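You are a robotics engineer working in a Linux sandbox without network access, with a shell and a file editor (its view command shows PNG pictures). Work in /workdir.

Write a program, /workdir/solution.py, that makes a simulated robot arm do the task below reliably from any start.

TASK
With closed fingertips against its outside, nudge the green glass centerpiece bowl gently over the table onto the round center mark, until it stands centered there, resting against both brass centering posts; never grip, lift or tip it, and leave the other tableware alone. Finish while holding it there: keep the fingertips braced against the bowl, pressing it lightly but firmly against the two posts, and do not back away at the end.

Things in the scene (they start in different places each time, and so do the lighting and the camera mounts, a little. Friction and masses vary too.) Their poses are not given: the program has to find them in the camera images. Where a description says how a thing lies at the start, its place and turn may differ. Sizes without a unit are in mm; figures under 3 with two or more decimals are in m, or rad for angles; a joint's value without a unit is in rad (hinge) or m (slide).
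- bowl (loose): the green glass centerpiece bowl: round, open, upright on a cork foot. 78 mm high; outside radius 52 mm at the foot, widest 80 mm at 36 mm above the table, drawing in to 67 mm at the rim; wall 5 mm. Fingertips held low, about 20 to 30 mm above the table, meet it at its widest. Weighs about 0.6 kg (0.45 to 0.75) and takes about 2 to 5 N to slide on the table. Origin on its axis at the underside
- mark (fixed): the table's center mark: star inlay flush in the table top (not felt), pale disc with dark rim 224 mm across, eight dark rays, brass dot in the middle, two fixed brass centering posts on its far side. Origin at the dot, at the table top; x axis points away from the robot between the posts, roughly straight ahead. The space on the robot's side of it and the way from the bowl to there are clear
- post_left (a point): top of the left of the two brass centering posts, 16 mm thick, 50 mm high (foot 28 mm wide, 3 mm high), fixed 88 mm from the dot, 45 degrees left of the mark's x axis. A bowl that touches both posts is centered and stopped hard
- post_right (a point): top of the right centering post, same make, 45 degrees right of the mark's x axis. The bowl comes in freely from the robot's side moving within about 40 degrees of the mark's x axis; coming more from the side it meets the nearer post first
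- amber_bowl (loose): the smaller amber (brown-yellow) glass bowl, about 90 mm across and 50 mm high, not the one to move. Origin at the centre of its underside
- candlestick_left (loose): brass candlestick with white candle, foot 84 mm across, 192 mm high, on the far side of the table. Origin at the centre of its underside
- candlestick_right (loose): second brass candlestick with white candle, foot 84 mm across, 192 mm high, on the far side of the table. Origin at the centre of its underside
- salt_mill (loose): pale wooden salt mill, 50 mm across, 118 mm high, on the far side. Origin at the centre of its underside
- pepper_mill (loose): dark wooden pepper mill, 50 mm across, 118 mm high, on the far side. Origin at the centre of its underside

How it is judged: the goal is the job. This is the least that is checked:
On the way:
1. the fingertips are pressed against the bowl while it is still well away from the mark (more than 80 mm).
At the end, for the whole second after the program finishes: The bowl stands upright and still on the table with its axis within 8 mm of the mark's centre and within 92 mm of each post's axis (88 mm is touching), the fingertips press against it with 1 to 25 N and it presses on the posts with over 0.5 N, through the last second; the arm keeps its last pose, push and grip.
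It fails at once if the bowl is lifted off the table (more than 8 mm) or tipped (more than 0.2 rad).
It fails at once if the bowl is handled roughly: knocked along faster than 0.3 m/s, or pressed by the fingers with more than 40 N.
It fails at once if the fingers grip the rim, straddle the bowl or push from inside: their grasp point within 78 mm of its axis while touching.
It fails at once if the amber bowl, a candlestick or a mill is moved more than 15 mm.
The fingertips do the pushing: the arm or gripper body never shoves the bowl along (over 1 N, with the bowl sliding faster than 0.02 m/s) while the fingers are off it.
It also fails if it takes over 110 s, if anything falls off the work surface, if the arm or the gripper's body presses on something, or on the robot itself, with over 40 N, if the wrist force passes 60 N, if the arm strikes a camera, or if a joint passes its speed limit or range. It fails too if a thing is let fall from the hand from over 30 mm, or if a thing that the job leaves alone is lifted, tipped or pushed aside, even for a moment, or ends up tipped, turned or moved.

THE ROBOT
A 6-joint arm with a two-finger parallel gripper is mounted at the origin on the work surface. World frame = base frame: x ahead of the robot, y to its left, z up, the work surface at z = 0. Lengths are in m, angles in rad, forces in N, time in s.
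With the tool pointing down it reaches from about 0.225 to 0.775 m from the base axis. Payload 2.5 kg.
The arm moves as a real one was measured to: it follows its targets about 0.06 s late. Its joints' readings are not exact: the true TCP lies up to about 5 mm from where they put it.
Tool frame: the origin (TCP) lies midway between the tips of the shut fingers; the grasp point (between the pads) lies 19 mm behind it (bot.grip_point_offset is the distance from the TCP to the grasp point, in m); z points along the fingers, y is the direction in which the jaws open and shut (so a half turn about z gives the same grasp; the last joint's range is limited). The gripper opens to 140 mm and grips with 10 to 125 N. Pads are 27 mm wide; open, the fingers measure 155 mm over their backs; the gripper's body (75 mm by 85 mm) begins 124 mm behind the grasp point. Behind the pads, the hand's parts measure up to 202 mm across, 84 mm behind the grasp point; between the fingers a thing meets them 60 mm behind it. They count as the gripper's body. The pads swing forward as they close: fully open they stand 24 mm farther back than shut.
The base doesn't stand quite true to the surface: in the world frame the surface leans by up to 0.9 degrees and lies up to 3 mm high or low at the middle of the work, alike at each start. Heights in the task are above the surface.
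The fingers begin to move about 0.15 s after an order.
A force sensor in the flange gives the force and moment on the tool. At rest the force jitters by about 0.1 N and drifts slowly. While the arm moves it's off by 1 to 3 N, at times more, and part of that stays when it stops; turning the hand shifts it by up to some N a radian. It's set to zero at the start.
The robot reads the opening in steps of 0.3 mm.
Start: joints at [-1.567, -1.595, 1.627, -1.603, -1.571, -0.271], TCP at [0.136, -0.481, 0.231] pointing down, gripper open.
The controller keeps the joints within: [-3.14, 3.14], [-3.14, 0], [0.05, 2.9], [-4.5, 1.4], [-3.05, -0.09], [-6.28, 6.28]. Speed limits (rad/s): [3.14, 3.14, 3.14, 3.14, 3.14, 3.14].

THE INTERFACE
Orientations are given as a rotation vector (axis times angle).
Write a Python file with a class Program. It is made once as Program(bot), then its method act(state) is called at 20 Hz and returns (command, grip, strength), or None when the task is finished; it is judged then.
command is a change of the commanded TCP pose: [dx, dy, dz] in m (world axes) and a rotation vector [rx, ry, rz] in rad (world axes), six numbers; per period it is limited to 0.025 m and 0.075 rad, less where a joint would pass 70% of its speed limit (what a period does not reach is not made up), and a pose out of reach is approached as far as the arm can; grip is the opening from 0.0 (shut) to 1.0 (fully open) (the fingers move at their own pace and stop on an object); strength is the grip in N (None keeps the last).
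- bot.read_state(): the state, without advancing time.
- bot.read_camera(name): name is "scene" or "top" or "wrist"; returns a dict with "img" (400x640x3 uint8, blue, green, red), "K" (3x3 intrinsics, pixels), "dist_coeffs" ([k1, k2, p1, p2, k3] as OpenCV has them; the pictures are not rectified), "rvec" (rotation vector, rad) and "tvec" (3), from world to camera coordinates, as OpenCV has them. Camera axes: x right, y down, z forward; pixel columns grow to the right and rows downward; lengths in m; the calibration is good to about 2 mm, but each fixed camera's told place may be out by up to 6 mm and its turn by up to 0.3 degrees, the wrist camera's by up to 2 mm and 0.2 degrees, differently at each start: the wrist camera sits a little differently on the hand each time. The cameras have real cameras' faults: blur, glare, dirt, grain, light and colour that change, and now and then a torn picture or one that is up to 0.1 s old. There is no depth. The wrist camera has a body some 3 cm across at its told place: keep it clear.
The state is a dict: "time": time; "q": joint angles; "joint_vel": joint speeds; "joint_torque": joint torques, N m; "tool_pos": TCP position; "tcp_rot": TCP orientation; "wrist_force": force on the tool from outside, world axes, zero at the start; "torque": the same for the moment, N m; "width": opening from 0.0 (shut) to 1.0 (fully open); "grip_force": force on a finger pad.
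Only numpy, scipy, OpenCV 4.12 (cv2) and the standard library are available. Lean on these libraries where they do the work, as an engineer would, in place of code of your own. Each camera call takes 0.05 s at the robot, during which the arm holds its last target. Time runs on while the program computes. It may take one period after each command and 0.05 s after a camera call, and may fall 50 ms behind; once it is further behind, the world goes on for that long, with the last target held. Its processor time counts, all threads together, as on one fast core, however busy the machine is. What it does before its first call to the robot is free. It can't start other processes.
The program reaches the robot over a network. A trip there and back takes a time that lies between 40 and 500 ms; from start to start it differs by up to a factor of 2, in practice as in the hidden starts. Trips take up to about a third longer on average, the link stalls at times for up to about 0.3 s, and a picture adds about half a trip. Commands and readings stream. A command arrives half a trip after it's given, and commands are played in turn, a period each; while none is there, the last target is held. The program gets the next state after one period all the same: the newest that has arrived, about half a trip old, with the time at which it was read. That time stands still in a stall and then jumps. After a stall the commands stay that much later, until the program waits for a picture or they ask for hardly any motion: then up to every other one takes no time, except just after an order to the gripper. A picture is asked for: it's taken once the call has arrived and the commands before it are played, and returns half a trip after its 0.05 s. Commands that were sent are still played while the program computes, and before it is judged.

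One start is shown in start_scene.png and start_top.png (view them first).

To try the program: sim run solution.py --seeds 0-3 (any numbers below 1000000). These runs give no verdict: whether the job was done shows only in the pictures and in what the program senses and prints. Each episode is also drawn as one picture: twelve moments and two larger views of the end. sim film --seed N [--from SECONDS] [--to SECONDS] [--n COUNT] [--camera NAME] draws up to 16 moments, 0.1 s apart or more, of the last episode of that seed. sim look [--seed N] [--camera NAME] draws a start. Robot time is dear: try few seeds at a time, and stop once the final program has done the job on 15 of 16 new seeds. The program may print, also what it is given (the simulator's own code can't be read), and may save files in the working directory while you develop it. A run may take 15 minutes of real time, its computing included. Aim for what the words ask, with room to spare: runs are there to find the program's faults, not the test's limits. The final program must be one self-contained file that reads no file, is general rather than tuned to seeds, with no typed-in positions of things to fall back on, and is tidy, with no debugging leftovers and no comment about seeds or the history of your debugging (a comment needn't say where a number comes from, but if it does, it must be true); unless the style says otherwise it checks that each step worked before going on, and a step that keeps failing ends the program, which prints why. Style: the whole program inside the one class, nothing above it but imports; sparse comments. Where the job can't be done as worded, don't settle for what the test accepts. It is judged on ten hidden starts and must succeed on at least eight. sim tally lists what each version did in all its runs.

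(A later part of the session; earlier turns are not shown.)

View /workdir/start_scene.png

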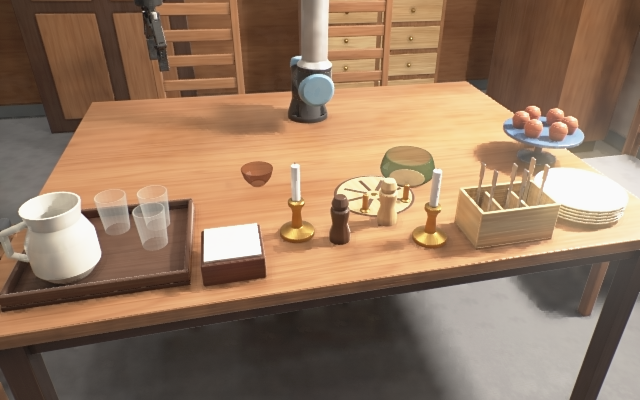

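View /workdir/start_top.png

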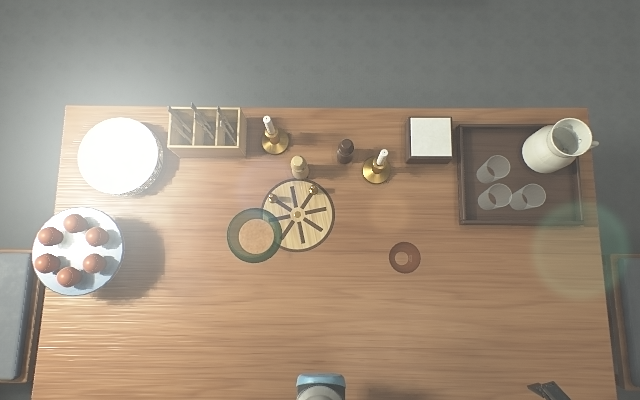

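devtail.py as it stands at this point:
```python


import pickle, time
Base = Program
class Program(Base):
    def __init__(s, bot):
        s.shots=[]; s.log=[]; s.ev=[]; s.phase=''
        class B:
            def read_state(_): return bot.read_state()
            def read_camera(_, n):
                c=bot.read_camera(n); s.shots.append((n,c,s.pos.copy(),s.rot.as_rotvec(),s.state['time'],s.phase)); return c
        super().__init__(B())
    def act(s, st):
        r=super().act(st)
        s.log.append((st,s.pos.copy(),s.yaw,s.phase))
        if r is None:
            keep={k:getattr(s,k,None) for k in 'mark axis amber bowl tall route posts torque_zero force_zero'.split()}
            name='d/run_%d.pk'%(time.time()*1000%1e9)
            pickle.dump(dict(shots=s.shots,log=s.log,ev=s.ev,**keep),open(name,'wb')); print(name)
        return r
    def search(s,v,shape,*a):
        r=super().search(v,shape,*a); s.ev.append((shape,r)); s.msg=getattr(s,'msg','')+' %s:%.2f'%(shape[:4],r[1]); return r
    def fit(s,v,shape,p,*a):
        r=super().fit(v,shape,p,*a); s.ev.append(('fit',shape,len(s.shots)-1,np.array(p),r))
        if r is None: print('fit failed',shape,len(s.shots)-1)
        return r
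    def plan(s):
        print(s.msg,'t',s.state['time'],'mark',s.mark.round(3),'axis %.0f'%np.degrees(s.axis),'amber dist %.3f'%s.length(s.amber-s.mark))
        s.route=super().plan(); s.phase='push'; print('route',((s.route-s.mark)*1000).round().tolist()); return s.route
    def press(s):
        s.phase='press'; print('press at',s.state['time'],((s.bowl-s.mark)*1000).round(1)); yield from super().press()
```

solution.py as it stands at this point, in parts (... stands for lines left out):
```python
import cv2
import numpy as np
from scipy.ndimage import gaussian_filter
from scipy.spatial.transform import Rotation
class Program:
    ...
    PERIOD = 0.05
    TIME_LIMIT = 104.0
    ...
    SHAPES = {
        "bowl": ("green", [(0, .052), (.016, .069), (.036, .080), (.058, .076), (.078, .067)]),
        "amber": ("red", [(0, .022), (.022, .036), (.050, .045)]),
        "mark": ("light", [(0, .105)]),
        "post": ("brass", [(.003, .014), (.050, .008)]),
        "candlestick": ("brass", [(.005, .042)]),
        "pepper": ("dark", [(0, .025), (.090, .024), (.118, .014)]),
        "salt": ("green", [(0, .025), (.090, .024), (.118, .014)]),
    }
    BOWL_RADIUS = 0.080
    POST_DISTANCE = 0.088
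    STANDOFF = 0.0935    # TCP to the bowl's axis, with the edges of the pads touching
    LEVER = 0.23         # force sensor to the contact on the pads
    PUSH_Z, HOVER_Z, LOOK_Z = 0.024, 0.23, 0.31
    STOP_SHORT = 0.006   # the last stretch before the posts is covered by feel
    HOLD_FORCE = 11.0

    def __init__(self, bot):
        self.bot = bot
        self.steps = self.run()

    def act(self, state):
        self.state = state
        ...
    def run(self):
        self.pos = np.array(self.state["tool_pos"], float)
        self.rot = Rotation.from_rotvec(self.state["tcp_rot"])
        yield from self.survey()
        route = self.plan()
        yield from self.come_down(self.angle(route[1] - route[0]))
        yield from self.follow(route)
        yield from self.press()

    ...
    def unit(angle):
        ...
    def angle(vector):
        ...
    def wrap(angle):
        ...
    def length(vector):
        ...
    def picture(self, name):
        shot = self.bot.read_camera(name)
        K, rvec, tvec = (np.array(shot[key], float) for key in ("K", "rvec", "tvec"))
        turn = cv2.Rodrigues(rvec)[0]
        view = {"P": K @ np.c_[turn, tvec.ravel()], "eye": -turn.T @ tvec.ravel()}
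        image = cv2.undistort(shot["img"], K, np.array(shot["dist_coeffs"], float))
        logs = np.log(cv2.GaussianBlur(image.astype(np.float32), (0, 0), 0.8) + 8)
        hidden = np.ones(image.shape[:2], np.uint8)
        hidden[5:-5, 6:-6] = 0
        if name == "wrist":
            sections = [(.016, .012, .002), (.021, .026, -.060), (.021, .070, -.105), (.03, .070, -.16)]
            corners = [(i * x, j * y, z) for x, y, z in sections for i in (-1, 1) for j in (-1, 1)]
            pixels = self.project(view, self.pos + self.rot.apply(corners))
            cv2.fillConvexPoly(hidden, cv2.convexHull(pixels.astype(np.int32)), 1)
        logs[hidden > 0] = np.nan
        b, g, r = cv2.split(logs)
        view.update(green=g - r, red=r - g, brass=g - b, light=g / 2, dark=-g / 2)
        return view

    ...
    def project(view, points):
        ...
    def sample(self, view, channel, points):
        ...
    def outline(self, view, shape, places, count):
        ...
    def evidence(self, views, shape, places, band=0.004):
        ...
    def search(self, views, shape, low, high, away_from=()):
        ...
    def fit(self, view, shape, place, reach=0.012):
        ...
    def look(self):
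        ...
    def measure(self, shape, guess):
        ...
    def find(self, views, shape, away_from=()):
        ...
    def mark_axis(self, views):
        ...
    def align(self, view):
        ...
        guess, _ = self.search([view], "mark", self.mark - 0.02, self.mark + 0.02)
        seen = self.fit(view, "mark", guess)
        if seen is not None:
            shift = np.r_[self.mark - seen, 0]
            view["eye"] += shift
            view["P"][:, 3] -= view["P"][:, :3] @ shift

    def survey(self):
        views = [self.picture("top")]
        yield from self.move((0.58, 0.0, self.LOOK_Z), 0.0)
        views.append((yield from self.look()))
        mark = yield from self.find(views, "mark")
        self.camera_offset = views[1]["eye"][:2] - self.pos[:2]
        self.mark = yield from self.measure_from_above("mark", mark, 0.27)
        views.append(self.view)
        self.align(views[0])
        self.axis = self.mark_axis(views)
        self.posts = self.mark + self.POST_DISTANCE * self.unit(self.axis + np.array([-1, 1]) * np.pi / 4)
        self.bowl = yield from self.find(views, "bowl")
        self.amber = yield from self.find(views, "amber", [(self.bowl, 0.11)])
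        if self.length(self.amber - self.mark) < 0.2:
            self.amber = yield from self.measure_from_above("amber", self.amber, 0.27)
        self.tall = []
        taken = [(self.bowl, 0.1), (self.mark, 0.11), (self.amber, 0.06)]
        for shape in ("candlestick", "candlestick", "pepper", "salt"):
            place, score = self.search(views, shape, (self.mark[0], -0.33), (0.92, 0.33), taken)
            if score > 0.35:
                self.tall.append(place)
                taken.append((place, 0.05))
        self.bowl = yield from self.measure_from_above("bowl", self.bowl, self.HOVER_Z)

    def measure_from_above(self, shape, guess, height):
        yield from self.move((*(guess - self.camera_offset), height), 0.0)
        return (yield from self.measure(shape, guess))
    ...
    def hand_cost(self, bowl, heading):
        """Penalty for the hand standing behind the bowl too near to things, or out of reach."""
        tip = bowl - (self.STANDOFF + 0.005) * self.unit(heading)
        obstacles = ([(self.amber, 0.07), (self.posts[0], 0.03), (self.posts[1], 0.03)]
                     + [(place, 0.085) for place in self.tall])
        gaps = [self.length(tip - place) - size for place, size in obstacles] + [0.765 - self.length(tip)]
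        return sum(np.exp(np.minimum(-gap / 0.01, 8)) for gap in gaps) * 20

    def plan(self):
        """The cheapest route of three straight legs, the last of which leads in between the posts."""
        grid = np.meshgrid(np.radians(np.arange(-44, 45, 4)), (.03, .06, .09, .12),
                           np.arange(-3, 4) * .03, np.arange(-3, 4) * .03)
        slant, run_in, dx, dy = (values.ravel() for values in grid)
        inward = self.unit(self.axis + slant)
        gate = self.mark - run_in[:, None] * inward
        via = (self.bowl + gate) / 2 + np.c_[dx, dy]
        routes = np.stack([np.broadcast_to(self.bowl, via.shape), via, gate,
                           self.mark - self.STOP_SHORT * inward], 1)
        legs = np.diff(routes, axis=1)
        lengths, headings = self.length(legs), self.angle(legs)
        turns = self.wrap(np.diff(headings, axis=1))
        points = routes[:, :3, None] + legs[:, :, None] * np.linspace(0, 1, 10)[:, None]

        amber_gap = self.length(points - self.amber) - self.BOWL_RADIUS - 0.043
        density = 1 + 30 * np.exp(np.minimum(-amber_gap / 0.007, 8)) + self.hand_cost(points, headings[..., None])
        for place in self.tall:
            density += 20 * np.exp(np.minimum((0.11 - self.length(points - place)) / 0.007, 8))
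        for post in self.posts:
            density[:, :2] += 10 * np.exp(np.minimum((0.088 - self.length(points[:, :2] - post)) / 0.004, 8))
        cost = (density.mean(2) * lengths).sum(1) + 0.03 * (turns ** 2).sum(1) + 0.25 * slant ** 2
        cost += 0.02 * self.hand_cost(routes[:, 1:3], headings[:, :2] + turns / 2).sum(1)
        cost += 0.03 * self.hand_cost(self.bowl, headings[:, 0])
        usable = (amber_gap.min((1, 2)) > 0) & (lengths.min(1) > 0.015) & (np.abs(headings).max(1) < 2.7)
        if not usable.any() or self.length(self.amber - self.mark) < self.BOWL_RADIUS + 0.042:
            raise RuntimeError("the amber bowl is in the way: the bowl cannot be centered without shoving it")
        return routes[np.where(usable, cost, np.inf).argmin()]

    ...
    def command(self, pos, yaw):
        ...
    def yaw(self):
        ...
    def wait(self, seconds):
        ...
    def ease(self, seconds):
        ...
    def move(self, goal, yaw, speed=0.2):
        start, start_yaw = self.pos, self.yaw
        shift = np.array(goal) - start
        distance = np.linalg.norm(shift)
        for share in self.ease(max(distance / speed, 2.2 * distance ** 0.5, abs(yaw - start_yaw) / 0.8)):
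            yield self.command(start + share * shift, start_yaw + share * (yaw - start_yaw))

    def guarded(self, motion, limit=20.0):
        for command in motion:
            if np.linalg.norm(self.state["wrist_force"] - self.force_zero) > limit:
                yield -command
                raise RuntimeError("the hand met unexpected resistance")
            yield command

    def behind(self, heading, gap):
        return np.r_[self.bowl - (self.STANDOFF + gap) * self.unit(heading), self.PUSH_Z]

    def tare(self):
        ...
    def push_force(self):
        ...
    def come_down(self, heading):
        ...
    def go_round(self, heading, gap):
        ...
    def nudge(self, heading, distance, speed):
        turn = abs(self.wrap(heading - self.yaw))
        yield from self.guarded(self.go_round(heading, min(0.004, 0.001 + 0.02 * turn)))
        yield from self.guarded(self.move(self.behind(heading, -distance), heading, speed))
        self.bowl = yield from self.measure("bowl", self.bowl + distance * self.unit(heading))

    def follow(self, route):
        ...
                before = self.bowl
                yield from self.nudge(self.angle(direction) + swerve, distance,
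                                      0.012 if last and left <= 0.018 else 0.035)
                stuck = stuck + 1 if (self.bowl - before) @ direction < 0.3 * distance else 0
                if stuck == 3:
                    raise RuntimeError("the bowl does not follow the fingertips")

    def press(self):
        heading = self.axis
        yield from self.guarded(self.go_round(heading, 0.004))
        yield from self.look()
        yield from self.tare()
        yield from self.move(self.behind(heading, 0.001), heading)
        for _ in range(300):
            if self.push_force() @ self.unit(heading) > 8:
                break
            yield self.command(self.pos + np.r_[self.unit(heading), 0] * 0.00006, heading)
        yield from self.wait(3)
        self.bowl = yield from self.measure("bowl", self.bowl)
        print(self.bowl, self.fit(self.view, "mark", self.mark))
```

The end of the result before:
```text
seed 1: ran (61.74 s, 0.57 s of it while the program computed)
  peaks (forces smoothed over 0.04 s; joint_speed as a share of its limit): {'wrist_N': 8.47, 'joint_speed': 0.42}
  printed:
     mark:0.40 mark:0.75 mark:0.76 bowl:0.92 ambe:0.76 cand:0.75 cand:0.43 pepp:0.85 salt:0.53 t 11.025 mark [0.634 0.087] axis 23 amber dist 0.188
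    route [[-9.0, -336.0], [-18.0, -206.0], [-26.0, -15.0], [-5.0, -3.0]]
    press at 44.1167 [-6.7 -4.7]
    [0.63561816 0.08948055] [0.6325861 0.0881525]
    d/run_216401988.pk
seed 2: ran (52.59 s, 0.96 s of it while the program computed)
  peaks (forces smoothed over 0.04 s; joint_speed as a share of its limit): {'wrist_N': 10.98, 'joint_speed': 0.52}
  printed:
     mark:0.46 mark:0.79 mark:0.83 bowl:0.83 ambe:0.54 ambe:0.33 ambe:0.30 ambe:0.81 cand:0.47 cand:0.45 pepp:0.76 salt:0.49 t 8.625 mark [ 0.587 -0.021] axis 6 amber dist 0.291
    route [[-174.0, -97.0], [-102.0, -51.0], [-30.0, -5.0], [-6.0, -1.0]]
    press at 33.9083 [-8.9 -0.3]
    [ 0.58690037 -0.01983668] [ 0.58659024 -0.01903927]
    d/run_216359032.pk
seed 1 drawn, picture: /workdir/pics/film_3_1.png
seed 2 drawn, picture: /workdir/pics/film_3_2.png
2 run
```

```bash
cd /workdir; python3 -c "import matplotlib" ; cat > an.py <<'E'
import pickle,sys,numpy as np,cv2
from scipy.spatial.transform import Rotation as R
from solution import Program
np.set_printoptions(suppress=True,linewidth=200)
def load(f):
    D=pickle.load(open(f,'rb'))
    class B:
        def read_camera(s,n): return s.c
    b=B(); p=Program(b)
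    def view(i):
        n,b.c,p.pos,r=D['shots'][i][:4]; p.rot=R.from_rotvec(r); return p.picture(n)
    return D,p,view
def draw(D,p,view,i):
    v=view(i); c=D['shots'][i][1]; im=cv2.undistort(c['img'],c['K'],c['dist_coeffs'])
    im[np.isnan(v['red'])]//=2
    def o(sh,pl,col):
        pts,_=p.outline(v,sh,np.array(pl)[None],60)
        for u in p.project(v,pts)[0]: cv2.circle(im,(int(round(u[0])),int(round(u[1]))),1,col,-1)
    for e in D['ev']:
        if e[0]=='fit' and e[2]==i and e[4] is not None: o(e[1],e[4],(255,0,0))
    if D['amber'] is not None:o('amber',D['amber'],(0,255,255))
    if D['posts'] is not None:
        for q in D['posts']: o('post',q,(0,0,255))
    for q in D['tall'] or []: o('candlestick',q,(255,0,255))
    return im
if __name__=='__main__':
    D,p,view=load(sys.argv[1]); n=len(D['shots'])
    idx=[0,1,2,3,4,5,(n+5)//2,n-3,n-1]
    im=[draw(D,p,view,min(i,n-1)) for i in idx]
    cv2.imwrite('m.png',np.vstack([np.hstack(im[i:i+3]) for i in range(0,9,3)]))
    for e in D['ev']:
        if e[0]=='fit' and e[4] is not None and e[1]=='bowl':
            s=D['shots'][e[2]]; r=R.from_rotvec(s[3])
            print(e[2],round(s[4],1),'rel mark',((e[4]-D['mark'])*1e3).round(1),'innov',((e[4]-e[3])*1e3).round(1),'tool',(r.inv().apply(np.r_[e[4]-s[2][:2],0])[:2]*1e3).round(1))
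    if len(sys.argv)>2:
      L=[l for l in D['log'] if l[3]=='press']; a=D['axis']; M=np.array([[np.cos(a),np.sin(a)],[-np.sin(a),np.cos(a)]])
      for st,pos,yaw,_ in L[::int(sys.argv[2])]:
        t=st['torque']-D['torque_zero']; f=st['wrist_force']-D['force_zero']
        print(round(st['time'],2),(M@(pos[:2]-D['mark'])*1e3).round(2),(M@(st['tool_pos'][:2]-D['mark'])*1e3).round(2),(-M@f[:2]).round(1),f[2].round(1),(M@np.array([t[1],-t[0]])/p.LEVER).round(1))
E
python3 an.py d/run_216359032.pk 8;  python3 an.py d/run_216401988.pk 8
```

View /workdir/m.png

View /workdir/pics/film_3_1.png

```text
3 8.1 rel mark [-174.1  -96.6] innov [-2.5 -2.6] tool [64.2 24.5]
4 10.7 rel mark [-174.1  -97. ] innov [-0.  -0.5] tool [105.3   0.4]
5 13.3 rel mark [-173.1  -95.7] innov [1.1 1.3] tool [105.1  -0.6]
6 15.7 rel mark [-151.4  -83.1] innov [-2.1 -2.2] tool [90.5  0.7]
7 17.8 rel mark [-129.5  -68.2] innov [-2.7 -1.5] tool [90.4 -0.3]
8 19.9 rel mark [-103.8  -53.6] innov [-2.  -2.6] tool [90.4  1.2]
9 22.0 rel mark [-82.7 -37.7] innov [-3.2 -0.8] tool [90.4 -1.2]
10 24.2 rel mark [-57.5 -24.8] innov [-1.7 -2.8] tool [90.7  1.6]
11 26.6 rel mark [-33.1  -5.9] innov [-3.6 -0.5] tool [90.3 -1.6]
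12 29.1 rel mark [-20.4  -1.9] innov [-2.7  1.3] tool [91.  -1.8]
13 31.8 rel mark [-9.2 -0.3] innov [-3.1  0.3] tool [90.4 -0.6]
14 33.4 rel mark [-8.9 -0.3] innov [-2.8 -0.4] tool [90.7  0. ]
16 50.6 rel mark [0.3 1.2] innov [9.2 1.5] tool [89.7 -0.5]
33.4 [-100.03    0.77] [-100.36    0.77] [0.3 0.1] 0.0 [-0.1 -0. ]
34.3 [-106.37    0.72] [-99.9    0.71] [-0.4 -0.2] 0.3 [0.1 0.1]
35.26 [-106.37    0.72] [-106.38    0.71] [-0.3  0.1] -0.1 [ 0. -0.]
35.64 [-103.19    0.72] [-106.38    0.73] [-0.1 -0. ] 0.0 [-0. -0.]
36.02 [-102.71    0.72] [-103.26    0.73] [-0.7 -0.2] 0.5 [ 0.1 -0. ]
36.45 [-102.23    0.72] [-102.75    0.72] [0.5 0.1] 0.2 [0.  0.1]
36.84 [-101.75    0.72] [-102.32    0.72] [ 0.3 -0.1] -0.1 [-0.  0.]
37.21 [-101.27    0.72] [-101.86    0.71] [-0.   0.1] 0.2 [0. 0.]
37.59 [-100.79    0.72] [-101.4     0.72] [-0.2  0.1] 0.9 [0. 0.]
38.04 [-100.31    0.72] [-100.98    0.72] [-0.4  0.1] 1.1 [-0.  0.]
38.46 [-99.83   0.72] [-100.38    0.72] [-0.4  0.4] 0.6 [0. 0.]
38.82 [-99.35   0.72] [-99.93   0.72] [ 0.  -0.4] 0.8 [0.2 0. ]
39.26 [-98.87   0.72] [-99.57   0.71] [ 1.4 -0.3] 1.2 [2.  0.1]
39.65 [-98.39   0.72] [-99.07   0.71] [1.4 0.5] 1.2 [2.  0.1]
40.04 [-97.91   0.72] [-98.59   0.71] [2.4 0.5] 0.6 [2.  0.1]
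40.46 [-97.43   0.72] [-98.09   0.71] [1.3 0.4] 0.5 [2.  0.1]
40.86 [-96.95   0.72] [-97.58   0.71] [1.8 0.4] 0.5 [1.9 0.1]
41.25 [-96.47   0.72] [-97.19   0.72] [1.7 0.3] 0.5 [2.  0.1]
41.63 [-95.99   0.72] [-96.7    0.72] [1.4 0.6] -0.0 [2.  0.1]
42.04 [-95.51   0.72] [-96.21   0.72] [1.7 0. ] 0.5 [1.9 0.1]
42.45 [-95.03   0.72] [-95.74   0.72] [1.4 0.1] 1.3 [2.  0.1]
42.83 [-94.55   0.72] [-95.28   0.72] [1.6 0.5] 1.1 [2.  0.1]
43.24 [-94.07   0.72] [-94.74   0.71] [2.  0.4] 0.9 [1.9 0.1]
43.64 [-93.59   0.72] [-94.3    0.72] [1.6 0.4] 1.1 [1.9 0.1]
44.03 [-93.11   0.72] [-93.79   0.72] [1.3 0.5] 1.2 [1.9 0.1]
44.44 [-92.63   0.72] [-93.34   0.72] [1.7 0.7] 0.9 [1.9 0.1]
44.85 [-92.15   0.72] [-92.86   0.72] [ 1.8 -0. ] 1.1 [1.9 0.1]
45.25 [-91.67   0.72] [-92.38   0.72] [ 2.  -0.3] 1.0 [1.9 0.2]
45.59 [-91.19   0.72] [-91.98   0.73] [1.3 0.4] 0.6 [1.9 0.1]
46.05 [-90.71   0.72] [-91.41   0.72] [1.5 0.5] 0.3 [1.9 0.1]
46.44 [-90.23   0.72] [-90.95   0.73] [1.8 0.2] 0.7 [2.  0.1]
46.86 [-89.75   0.72] [-90.61   0.76] [ 2.8 -0.3] 1.7 [ 4.4 -0.4]
47.22 [-89.27   0.72] [-90.36   0.82] [ 5.5 -0.7] 3.3 [ 7.7 -1.4]
47.65 [-89.27   0.72] [-90.1    0.88] [ 8.8 -1.4] 6.5 [12.3 -2.5]
48.04 [-89.27   0.72] [-90.08   0.9 ] [ 8.7 -1.5] 6.6 [12.5 -2.5]
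48.42 [-89.27   0.72] [-90.09   0.89] [ 8.7 -1.2] 6.7 [12.4 -2.5]
48.84 [-89.27   0.72] [-90.09   0.9 ] [ 8.7 -1.2] 6.6 [12.5 -2.5]
49.25 [-89.27   0.72] [-90.09   0.89] [ 8.6 -1.3] 6.4 [12.5 -2.5]
49.66 [-89.27   0.72] [-90.09   0.89] [ 8.5 -1.3] 6.5 [12.5 -2.6]
50.01 [-89.27   0.72] [-90.08   0.9 ] [ 8.6 -1. ] 6.6 [12.5 -2.5]
50.45 [-89.27   0.72] [-90.09   0.9 ] [ 8.5 -1.3] 6.5 [12.5 -2.5]
4 10.7 rel mark [  -9.3 -335.6] innov [-0.7  1.4] tool [66.  20.5]
5 14.5 rel mark [  -8.4 -338.7] innov [ 0.9 -3.1] tool [102.4   0.7]
6 16.9 rel mark [  -8.1 -337. ] innov [0.4 1.7] tool [105.2   0.5]
7 19.2 rel mark [  -8.9 -305.1] innov [ 2.4 -1. ] tool [92.3  2.3]
8 21.4 rel mark [ -10.3 -274. ] innov [ 3.  -1.9] tool [91.2  2.7]
9 23.4 rel mark [ -13.2 -242.3] innov [ 2.1 -2.3] tool [90.9  1.8]
10 25.6 rel mark [ -15.  -207.8] innov [ 2.5 -2.2] tool [91.   2.2]
11 27.7 rel mark [ -17.2 -171.9] innov [ 1.8 -2.4] tool [90.9  1.6]
12 29.9 rel mark [ -19.  -135.4] innov [ 1.6 -2.6] tool [90.8  1.4]
13 31.8 rel mark [ -21.6 -108.2] innov [ 0.3 -2.7] tool [90.8  0. ]
14 33.8 rel mark [-21.  -79.8] innov [ 2.  -2.5] tool [90.9  1.9]
15 35.9 rel mark [-25.  -50.4] innov [-0.7 -2.6] tool [91. -1.]
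16 38.1 rel mark [-23.1 -17.7] innov [ 2.5 -2.2] tool [91.2  2.5]
17 40.9 rel mark [-17.  -10.1] innov [-2.2  0.5] tool [92.1 -1.8]
18 43.7 rel mark [-6.7 -4.7] innov [-1.6 -1.7] tool [91.3  0.6]
20 60.0 rel mark [1.9 2.5] innov [8.6 7.2] tool [92.3 -3.3]
43.73 [-98.97 -13.14] [-98.79 -13.4 ] [ 1.3 -1.2] -1.0 [2.5 0.1]
44.51 [-105.52   -2.03] [-100.79  -11.97] [-1.1 -1.7] -1.3 [-0.1  0.1]
44.91 [-105.52   -1.72] [-105.52   -1.72] [-0.2 -0.1] 0.1 [ 0. -0.]
45.71 [-102.96   -1.72] [-105.52   -1.72] [-0.4  0.1] 0.1 [0. 0.]
46.09 [-102.1    -1.72] [-102.69   -1.75] [ 0.5 -2. ] -0.9 [-0.1 -0.1]
46.51 [-101.62   -1.72] [-102.05   -1.72] [ 0.7 -1.1] -0.8 [ 0.1 -0. ]
46.9 [-101.14   -1.72] [-101.58   -1.72] [-0.1 -1.1] -1.0 [ 0.1 -0. ]
47.29 [-100.66   -1.72] [-101.22   -1.71] [ 1.6 -1. ] -0.2 [ 1.8 -0.1]
47.71 [-100.18   -1.72] [-100.8    -1.71] [ 2.  -0.5] 0.1 [ 2.6 -0.2]
48.1 [-99.7   -1.72] [-100.33   -1.71] [ 1.6 -1.1] 0.5 [ 2.5 -0.2]
48.47 [-99.22  -1.72] [-99.89  -1.71] [ 1.2 -0.9] 0.8 [ 2.5 -0.2]
48.89 [-98.74  -1.72] [-99.37  -1.71] [ 1.5 -0.9] 0.4 [ 2.5 -0.2]
49.31 [-98.26  -1.72] [-98.88  -1.7 ] [ 1.2 -0.6] 0.4 [ 2.5 -0.2]
49.71 [-97.78  -1.72] [-98.4   -1.71] [ 1.5 -0.3] 0.4 [ 2.5 -0.2]
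50.11 [-97.3   -1.72] [-97.92  -1.7 ] [ 1.7 -0.4] 0.7 [ 2.4 -0.2]
50.5 [-96.82  -1.72] [-97.45  -1.7 ] [ 1.8 -0.4] 1.4 [ 2.4 -0.2]
50.9 [-96.34  -1.72] [-96.97  -1.71] [ 1.4 -0.4] 1.3 [ 2.3 -0.2]
51.31 [-95.86  -1.72] [-96.48  -1.7 ] [ 1.7 -0.8] 0.7 [ 2.4 -0.2]
51.72 [-95.38  -1.72] [-96.    -1.69] [ 1.6 -1. ] 0.2 [ 2.5 -0.3]
52.11 [-94.9   -1.72] [-95.59  -1.69] [ 2.5 -0.9] 0.4 [ 3.4 -0.4]
52.49 [-94.42  -1.72] [-95.19  -1.67] [ 3.1 -1.4] 0.8 [ 4.3 -0.7]
52.91 [-93.94  -1.72] [-94.7   -1.66] [ 3.  -1.7] 0.8 [ 4.3 -0.8]
53.3 [-93.46  -1.72] [-94.24  -1.65] [ 3.1 -1.9] 1.4 [ 4.3 -0.8]
53.71 [-92.98  -1.72] [-93.74  -1.64] [ 3.4 -2.2] 1.2 [ 4.4 -0.8]
54.1 [-92.5   -1.72] [-93.28  -1.65] [ 3.9 -1.5] 0.7 [ 4.4 -0.9]
54.51 [-92.02  -1.72] [-92.8   -1.66] [ 3.9 -2.1] 0.9 [ 4.5 -0.9]
54.9 [-91.54  -1.72] [-92.34  -1.65] [ 3.5 -2. ] 0.3 [ 4.7 -1. ]
55.31 [-91.06  -1.72] [-91.85  -1.63] [ 3.2 -2.6] -0.0 [ 4.7 -1. ]
55.68 [-90.58  -1.72] [-91.41  -1.64] [ 3.1 -2.5] -0.1 [ 4.8 -1.1]
56.11 [-90.1   -1.72] [-90.91  -1.63] [ 3.  -2.3] 0.3 [ 4.8 -1.1]
56.5 [-89.62  -1.72] [-90.56  -1.62] [ 4.7 -2.6] 0.9 [ 7.  -1.3]
56.91 [-89.5   -1.72] [-90.3   -1.63] [ 7.  -2.8] 2.8 [10.4 -1.7]
57.32 [-89.5   -1.72] [-90.28  -1.63] [ 7.2 -2.9] 2.6 [10.7 -1.7]
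57.71 [-89.5   -1.72] [-90.28  -1.64] [ 7.1 -3.1] 2.8 [10.6 -1.7]
58.12 [-89.5   -1.72] [-90.28  -1.64] [ 7.3 -3.1] 3.1 [10.7 -1.7]
58.52 [-89.5   -1.72] [-90.28  -1.63] [ 7.2 -3.1] 3.2 [10.7 -1.7]
58.91 [-89.5   -1.72] [-90.28  -1.64] [ 7.1 -3.1] 3.0 [10.7 -1.7]
59.3 [-89.5   -1.72] [-90.28  -1.63] [ 7.3 -3.1] 2.6 [10.7 -1.7]
59.68 [-89.5   -1.72] [-90.28  -1.63] [ 7.4 -3.2] 2.9 [10.7 -1.6]
Traceback (most recent call last):
  File "<string>", line 1, in <module>
    import matplotlib
ModuleNotFoundError: No module named 'matplotlib'
```

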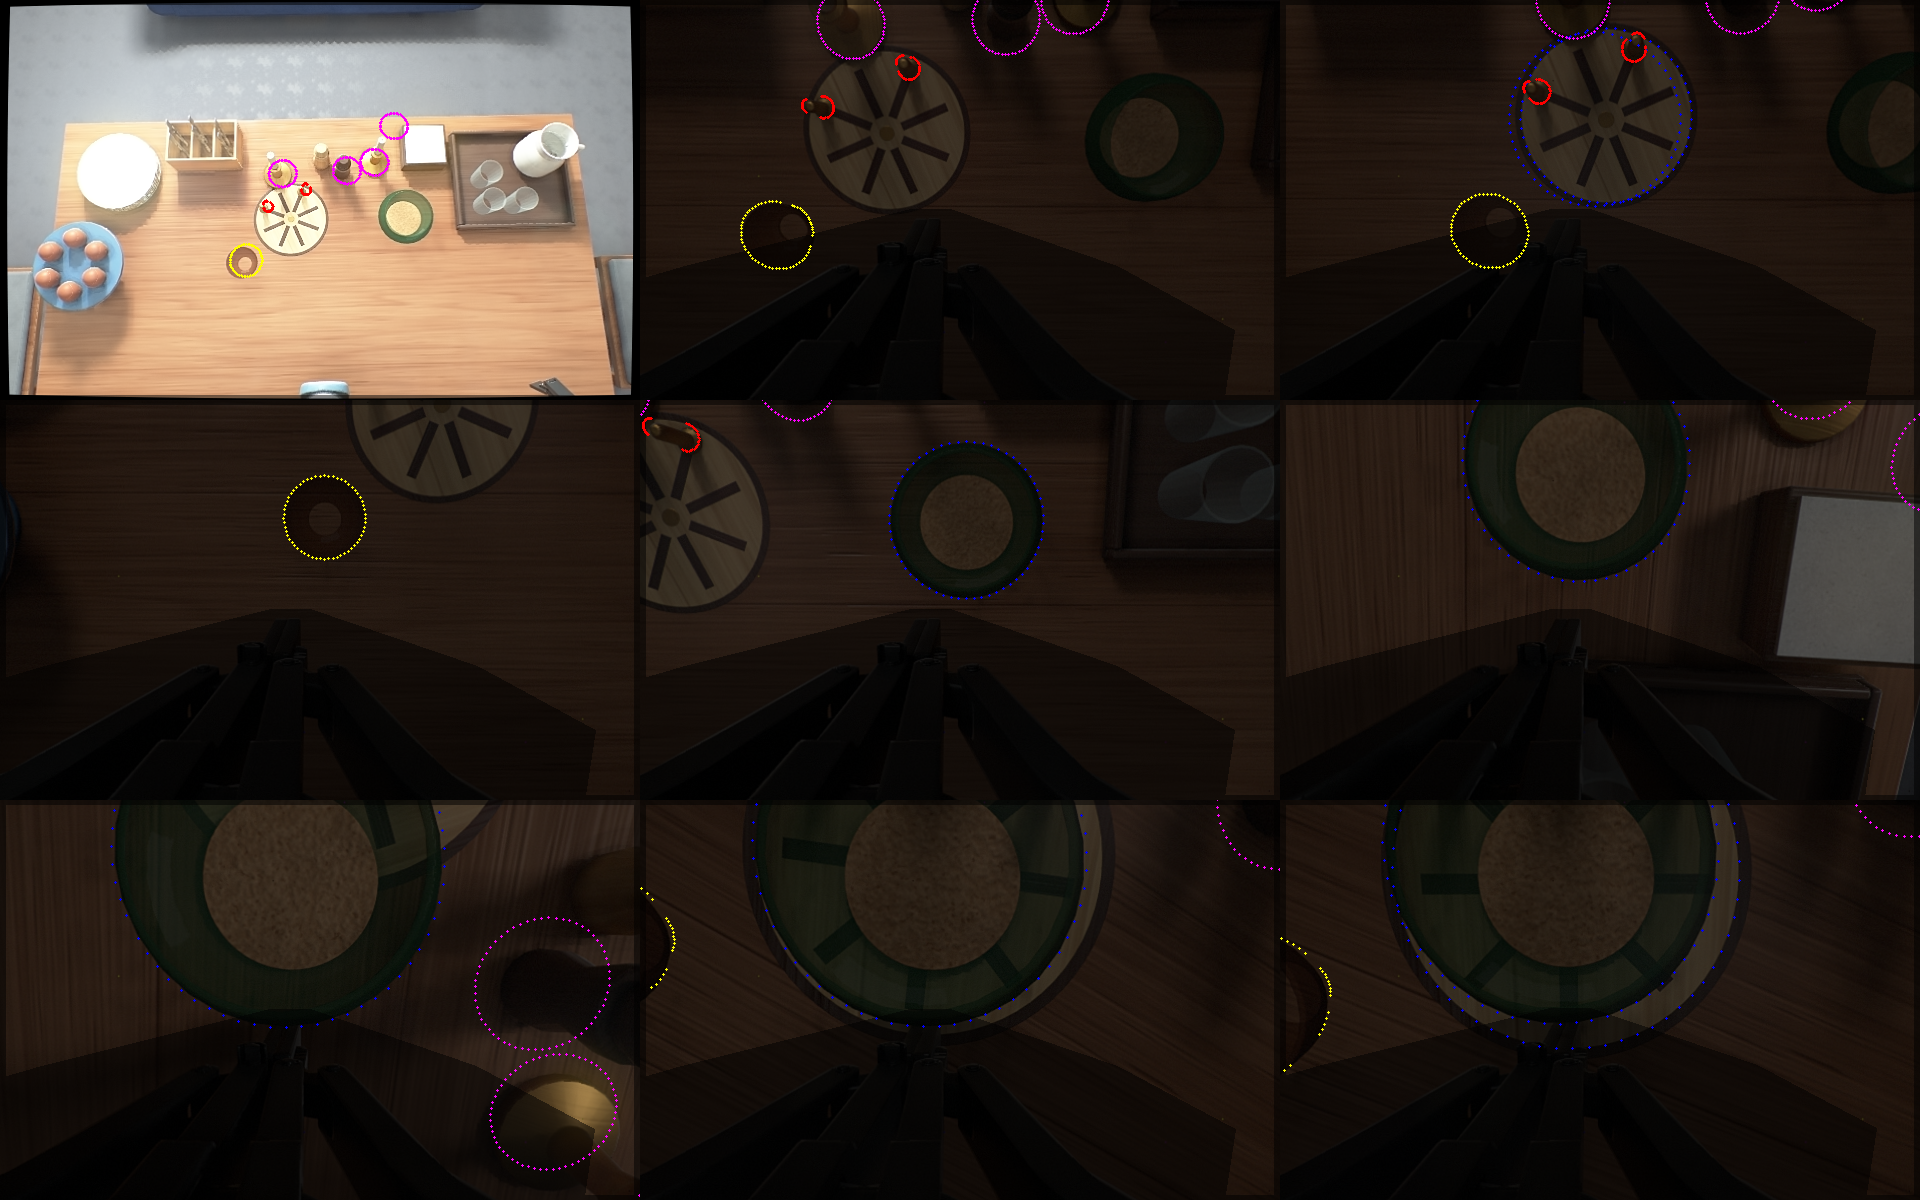

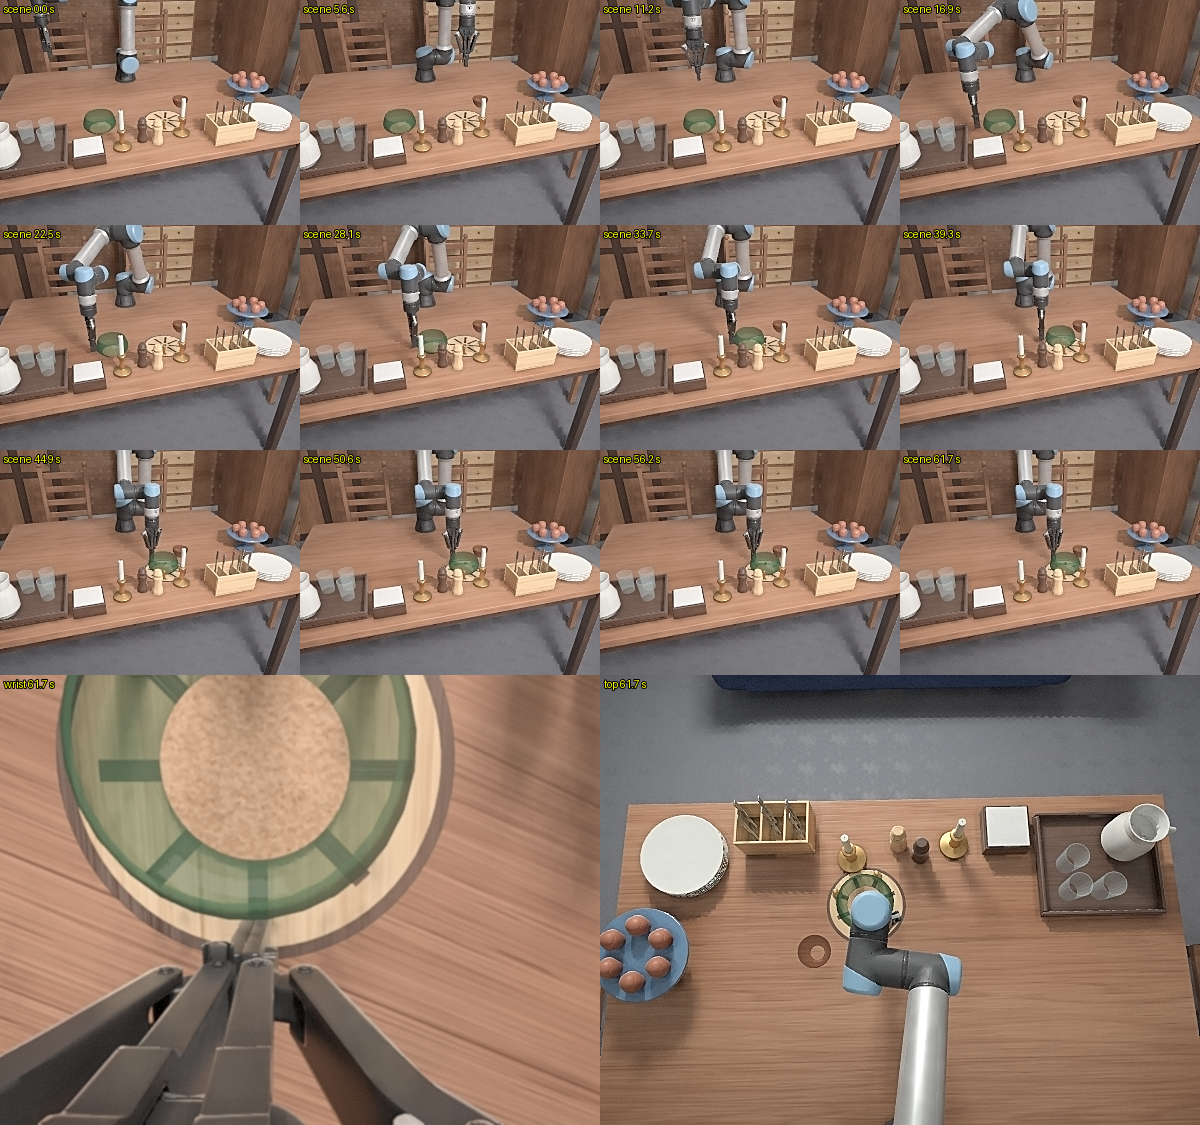

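```bash
cd /workdir; time (for s in $(seq 100 219); do f=$(sim look --seed $s --camera top | awk '{print $2}'); mv $f looks/top_$s.png; done); python3 - <<'E'
import cv2,numpy as np,glob
out=[]
for f in glob.glob('looks/top_*'):
    im=cv2.imread(f); L=np.log(cv2.GaussianBlur(im.astype('f4'),(0,0),1)+8); g=L[...,1]-L[...,2]
    y,x=np.mgrid[-36:37,-36:37]; r=np.hypot(x,y); a=((r>20)&(r<27)).astype('f4'); b=((r>30)&(r<35)).astype('f4')
    s=cv2.filter2D(g,-1,a/a.sum()-b/b.sum())[180:340,180:460]; v,u=np.unravel_index(s.argmax(),s.shape)
    out.append((u+180,v+180,int(f.split('_')[1][:-4])))
out=np.array(out); sel=out[np.argsort(-(out[:,0]-1.0*np.maximum(out[:,1]-225,0)-.3*out[:,1]))][:12]
sel=np.r_[sel,out[np.argsort(out[:,1])][:12]]
print(sel.tolist())
im=[cv2.imread(f'looks/top_{i}.png')[100:340,180:500].copy() for i in sel[:,2]]
for i,m in zip(sel[:,2],im): cv2.putText(m,str(i),(4,232),0,.6,(255,0,0),2)
cv2.imwrite('m.png',np.vstack([np.hstack(im[i:i+6]) for i in range(0,24,6)]))
E
```

View /workdir/m.png

```text
[[421, 230, 35], [405, 211, 217], [421, 235, 110], [426, 241, 187], [397, 218, 163], [394, 208, 215], [425, 249, 120], [386, 206, 122], [389, 224, 193], [386, 214, 203], [423, 252, 129], [439, 267, 152], [373, 198, 171], [386, 206, 122], [206, 208, 176], [394, 208, 215], [278, 209, 48], [270, 210, 166], [268, 210, 124], [405, 211, 217], [369, 213, 114], [254, 213, 186], [386, 214, 203], [260, 215, 143]]

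real	15m46.589s
user	0m11.218s
sys	0m4.675s
```

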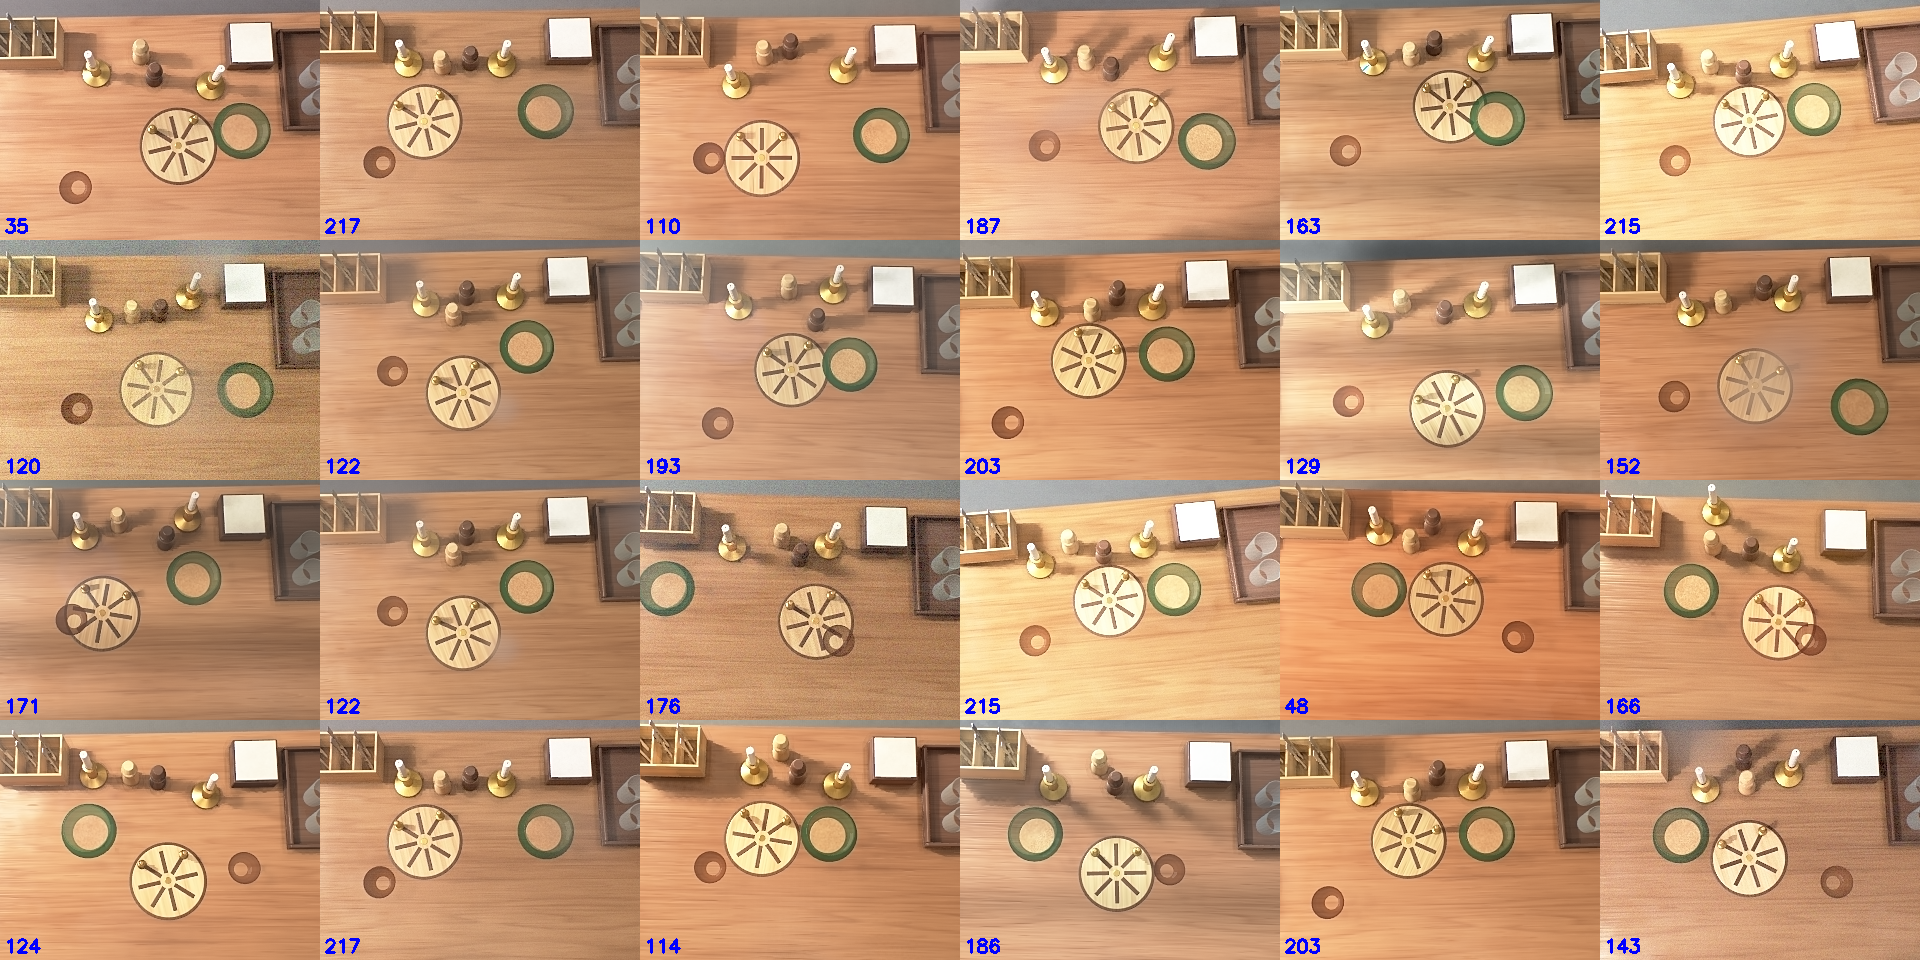

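```bash
cd /workdir; python3 - <<'E'
s=open('solution.py').read()
def rep(a,b):
    global s
    assert s.count(a)==1,a
    s=s.replace(a,b)
rep('''    STANDOFF = 0.0935    # TCP to the bowl's axis, with the edges of the pads touching
    LEVER = 0.23         # force sensor to the contact on the pads
''','''    BOWLS_TOUCH = 0.122  # between the two bowls' axes
    LEVER = 0.33         # sensed moment per newton of sideways force on the fingertips
''')
rep('''    HOLD_FORCE = 11.0
''','''    HOLD_FORCE = 10.0
    CELL = 0.005
''')
rep('''        self.steps = self.run()
''','''        self.standoff = 0.091    # TCP to the bowl's axis when touching; refined while pushing
        self.drag = []
        self.steps = self.run()
''')
s=s.replace('self.STANDOFF','self.standoff')
rep('''        yield from self.press()
''','''        yield from self.seat()
''')
rep('''            sections = [(.016, .012, .002), (.021, .026, -.060), (.021, .070, -.105), (.03, .070, -.16)]
            corners = [(i * x, j * y, z) for x, y, z in sections for i in (-1, 1) for j in (-1, 1)]
            pixels = self.project(view, self.pos + self.rot.apply(corners))
            cv2.fillConvexPoly(hidden, cv2.convexHull(pixels.astype(np.int32)), 1)
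''','''            hand = [(.015, .012, .002), (.020, .022, -.060), (.016, .045, -.072), (.018, .068, -.16)]
            for part in zip(hand, hand[1:]):
                corners = [(i * x, j * y, z) for x, y, z in part for i in (-1, 1) for j in (-1, 1)]
                pixels = self.project(view, self.pos + self.rot.apply(corners))
                cv2.fillConvexPoly(hidden, cv2.convexHull(pixels.astype(np.int32)), 1)
''')
rep('''        self.tall = []
''','''        self.bowl = yield from self.measure_from_above("bowl", self.bowl, self.HOVER_Z)
        views.append(self.view)
        self.map_clutter(views)
        self.tall = []
''')
rep('''                taken.append((place, 0.05))
        self.bowl = yield from self.measure_from_above("bowl", self.bowl, self.HOVER_Z)
''','''                taken.append((place, 0.05))
''')
rep("(self.mark[0], -0.33), (0.92, 0.33)","(self.mark[0] + 0.04, -0.3), (0.88, 0.3)")
rep('''    def survey(self):''','''    def map_clutter(self, views):
        """Distance to the nearest large dark thing, such as the tray, for each cell of the table."""
        cells = np.dstack(np.mgrid[0:200, -120:120]) * self.CELL
        points = np.dstack([cells, np.zeros(cells.shape[:2])])
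        known = (self.length(cells - self.bowl) < 0.11) | (self.length(cells - self.mark) < 0.12)
        total, seen = 0.0, 0.0
        for view in views:
            shade = self.sample(view, "dark", points) * 2 - self.sample(view, "red", points)
            shade -= np.nanmedian(shade[(self.length(cells - self.bowl) < 0.3) & ~known])
            total, seen = total + np.nan_to_num(shade), seen + np.isfinite(shade)
        dark = ((total > 0.45 * seen) & ~known).astype(np.uint8)
        dark = cv2.morphologyEx(dark, cv2.MORPH_OPEN, np.ones((4, 4), np.uint8))
        self.clutter = cv2.distanceTransform(1 - dark, cv2.DIST_L2, 5) * self.CELL

    def survey(self):''')
rep('''        return sum(np.exp(np.minimum(-gap / 0.01, 8)) for gap in gaps) * 20
''','''        row, column = np.moveaxis(np.rint(tip / self.CELL).astype(int), -1, 0)
        gaps.append(self.clutter[np.clip(row, 0, 199), np.clip(column + 120, 0, 239)] - 0.02)
        return 20 * sum(np.exp(np.minimum(-gap / 0.01, 8)) for gap in gaps)
''')
a=s.index("        grid = np.meshgrid"); b=s.index("        routes = np.stack")
s=s[:a]+'''        grid = np.meshgrid(np.radians(np.arange(-44, 45, 4)), (.035, .06, .09, .12),
                           np.radians(np.arange(-70, 71, 10)), (.2, .35, .5, .7))
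        slant, run_in, detour, share = (values.ravel() for values in grid)
        inward = self.unit(self.axis + slant)
        gate = self.mark - run_in[:, None] * inward
        direct = gate - self.bowl
        via = self.bowl + (share * self.length(direct))[:, None] * self.unit(self.angle(direct) + detour)
'''+s[b:]
rep("- self.BOWL_RADIUS - 0.043","- self.BOWLS_TOUCH")
rep("< self.BOWL_RADIUS + 0.042","< self.BOWLS_TOUCH")
rep("    BOWL_RADIUS = 0.080\n","")
rep("(0.088 - self.length(points[:, :2] - post)) / 0.004","(0.088 - self.length(points[:, :2] - post)) / 0.006")
rep('''        for command in motion:
            if np.linalg.norm(self.state["wrist_force"] - self.force_zero) > limit:
                yield -command
                raise RuntimeError("the hand met unexpected resistance")
            yield command
''','''        start, start_yaw = self.pos, self.yaw
        for command in motion:
            yield command
            if np.linalg.norm(self.state["wrist_force"] - self.force_zero) > limit:
                yield from self.move(start, start_yaw)
                raise RuntimeError("the hand met unexpected resistance")
''')
rep('''        self.bowl = yield from self.measure("bowl", self.bowl + distance * self.unit(heading))
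''','''        self.drag.append(self.length(self.push_force()))
        self.bowl = yield from self.measure("bowl", self.bowl + distance * self.unit(heading))
        if distance > 0.015:
            touching = (self.bowl - self.pos[:2]) @ self.unit(heading)
            self.standoff = np.clip((self.standoff + touching) / 2, 0.086, 0.097)
''')
s=s[:s.index("    def press(self):")]+'''    def press(self, heading, force):
        """Creeps on until the push holds steady at the force, giving way sideways so that the bowl seats."""
        yield from self.guarded(self.go_round(heading, 0.004))
        yield from self.look()
        yield from self.tare()
        yield from self.move(self.behind(heading, 0.001), heading)
        start, steady = self.pos, 0.0
        while steady < 2.0:
            error = force * self.unit(heading) - self.push_force()
            steady = steady + self.PERIOD if self.length(error) < 1.2 else 0.0
            if self.length(self.pos - start) > 0.025:
                raise RuntimeError("the bowl does not come up against the posts")
            step = np.clip(error, -12, 12) * 1e-4 * self.PERIOD
            yield self.command(self.pos + np.r_[step, 0], heading)

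    def seat(self):
        slants = np.radians(np.arange(-24, 25, 4))
        heading = self.axis + slants[np.argmin(self.hand_cost(self.mark, self.axis + slants) + 10 * slants ** 2)]
        force = np.clip(2 * np.median(self.drag) + 5, self.HOLD_FORCE, 15)
        for _ in range(2):
            yield from self.press(heading, force)
            self.bowl = yield from self.measure("bowl", self.mark)
            miss, push = self.length(self.bowl - self.mark), self.length(self.push_force())
            if miss < 0.006 and abs(push - force) < 3:
                print(f"Holding the bowl against the posts with {push:.1f} N, {1000 * miss:.1f} mm from the dot.")
                return
        raise RuntimeError("the bowl does not seat against both posts")
'''
open('solution.py','w').write(s)
t=open('devtail.py').read()
t=t.replace("def press(s):","def seat(s):").replace("super().press()","super().seat()").replace("round(1)); yield","round(1),'drag %.1f'%np.median(s.drag),'standoff %.4f'%s.standoff); yield").replace("'mark axis","'clutter mark axis")
open('devtail.py','w').write(t)
E
cat > cnt.py <<'E'
import pickle,glob,numpy as np,cv2
from solution import Program
from multiprocessing import Pool
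d,l=pickle.load(open(glob.glob('d/probe*')[0],'rb'))
def f(fn):
    class B:
        def read_camera(s,n): return dict(d[0][2],img=cv2.imread(fn))
    p=Program(B()); V=[p.picture('top')]
    m,ms=p.search(V,'mark',(.4,-.25),(.76,.25)); b,bs=p.search(V,'bowl',(.34,-.42),(.76,.42)); a,as_=p.search(V,'amber',(.34,-.42),(.76,.42),[(b,.11)])
    return int(fn.split('_')[1][:-4]),ms,bs,as_,p.length(a-m),p.length(b-m)
np.set_printoptions(suppress=True,precision=3)
r=np.array(Pool(4).map(f,glob.glob('looks/top_*')))
print(len(r)); print(r[np.argsort(r[:,4])][:24]); print(r[np.argsort(r[:,5])][:6]); print(np.sort(r[:,1:4],0)[:8])
E
OMP_NUM_THREADS=1 python3 cnt.py
```

```bash
cd /workdir; cat solution.py devtail.py > dev.py; sim run dev.py --seeds 11,35,59
```

```text
168
[[ 27.      0.82    0.822   0.725   0.072   0.342]
 [171.      0.826   0.801   0.643   0.084   0.286]
 [176.      0.831   0.805   0.704   0.088   0.45 ]
 [112.      0.816   0.822   0.793   0.097   0.275]
 [137.      0.831   0.792   0.821   0.101   0.332]
 [ 46.      0.833   0.808   0.816   0.105   0.234]
 [166.      0.833   0.8     0.771   0.105   0.27 ]
 [179.      0.821   0.819   0.796   0.118   0.27 ]
 [139.      0.831   0.741   0.8     0.119   0.396]
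 [172.      0.827   0.831   0.812   0.122   0.215]
 [195.      0.826   0.823   0.805   0.123   0.224]
 [ 31.      0.833   0.812   0.737   0.123   0.404]
 [ 44.      0.833   0.793   0.624   0.129   0.441]
 [154.      0.827   0.812   0.765   0.131   0.284]
 [131.      0.833   0.829   0.762   0.135   0.218]
 [138.      0.699   0.828   0.817   0.136   0.43 ]
 [ 59.      0.807   0.83    0.66    0.136   0.231]
 [ 39.      0.825   0.812   0.329   0.137   0.177]
 [ 62.      0.832   0.815   0.78    0.141   0.233]
 [110.      0.828   0.82    0.801   0.145   0.355]
 [ 38.      0.833   0.827   0.815   0.145   0.262]
 [170.      0.827   0.823   0.638   0.145   0.336]
 [106.      0.83    0.812   0.8     0.146   0.225]
 [118.      0.819   0.505   0.822   0.149   0.214]]
[[ 57.      0.696   0.812   0.757   0.305   0.089]
 [134.      0.709   0.814   0.756   0.255   0.108]
 [130.      0.667   0.788   0.782   0.246   0.128]
 [ 63.      0.684   0.8     0.791   0.34    0.134]
 [117.      0.728   0.829   0.813   0.3     0.135]
 [192.      0.624   0.774   0.396   0.403   0.139]]
[[0.608 0.395 0.303]
 [0.624 0.505 0.325]
 [0.667 0.572 0.329]
 [0.684 0.61  0.384]
 [0.696 0.614 0.389]
 [0.699 0.623 0.396]
 [0.704 0.624 0.401]
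 [0.709 0.633 0.419]]
```

```text
seed 11: ran (58.38 s, 0.48 s of it while the program computed)
  peaks (forces smoothed over 0.04 s; joint_speed as a share of its limit): {'wrist_N': 12.0, 'joint_speed': 0.44}
  printed:
     mark:0.54 mark:0.83 mark:0.64 bowl:0.80 ambe:0.85 cand:0.65 cand:0.46 pepp:0.77 salt:0.36 t 10.8417 mark [ 0.614 -0.093] axis -1 amber dist 0.123
    route [[-147.0, 278.0], [-74.0, 113.0], [-42.0, 43.0], [-4.0, 4.0]]
    press at 39.7 [-3.5  5.1] drag 0.9 standoff 0.0909
    Holding the bowl against the posts with 9.9 N, 4.8 mm from the dot.
    d/run_217785008.pk
seed 35: ran (54.7 s, 0.47 s of it while the program computed)
  peaks (forces smoothed over 0.04 s; joint_speed as a share of its limit): {'wrist_N': 11.25, 'joint_speed': 0.39}
  printed:
     mark:0.66 mark:0.82 bowl:0.92 ambe:0.88 cand:0.70 cand:0.53 pepp:0.79 salt:0.52 t 7.6167 mark [ 0.551 -0.102] axis 12 amber dist 0.309
    route [[34.0, -176.0], [-49.0, -84.0], [-33.0, -12.0], [-6.0, -2.0]]
    press at 35.05 [-6.  -1.5] drag 1.2 standoff 0.0909
    Holding the bowl against the posts with 9.8 N, 2.8 mm from the dot.
    d/run_217773317.pk
seed 59: ran (57.13 s, 0.47 s of it while the program computed)
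  peaks (forces smoothed over 0.04 s; joint_speed as a share of its limit): {'wrist_N': 11.72, 'joint_speed': 0.42}
  printed:
     mark:0.78 mark:0.79 bowl:0.93 ambe:0.85 cand:0.72 cand:0.48 pepp:0.65 salt:0.62 t 10.1583 mark [0.602 0.102] axis -17 amber dist 0.135
    route [[-23.0, -223.0], [-78.0, -89.0], [-31.0, -16.0], [-5.0, -3.0]]
    press at 38.85 [-5.6 -2.1] drag 1.1 standoff 0.0924
    Holding the bowl against the posts with 9.8 N, 3.3 mm from the dot.
    d/run_217777767.pk
seed 11 drawn, picture: /workdir/pics/film_6_11.png
seed 35 drawn, picture: /workdir/pics/film_6_35.png
seed 59 drawn, picture: /workdir/pics/film_6_59.png
3 run
```

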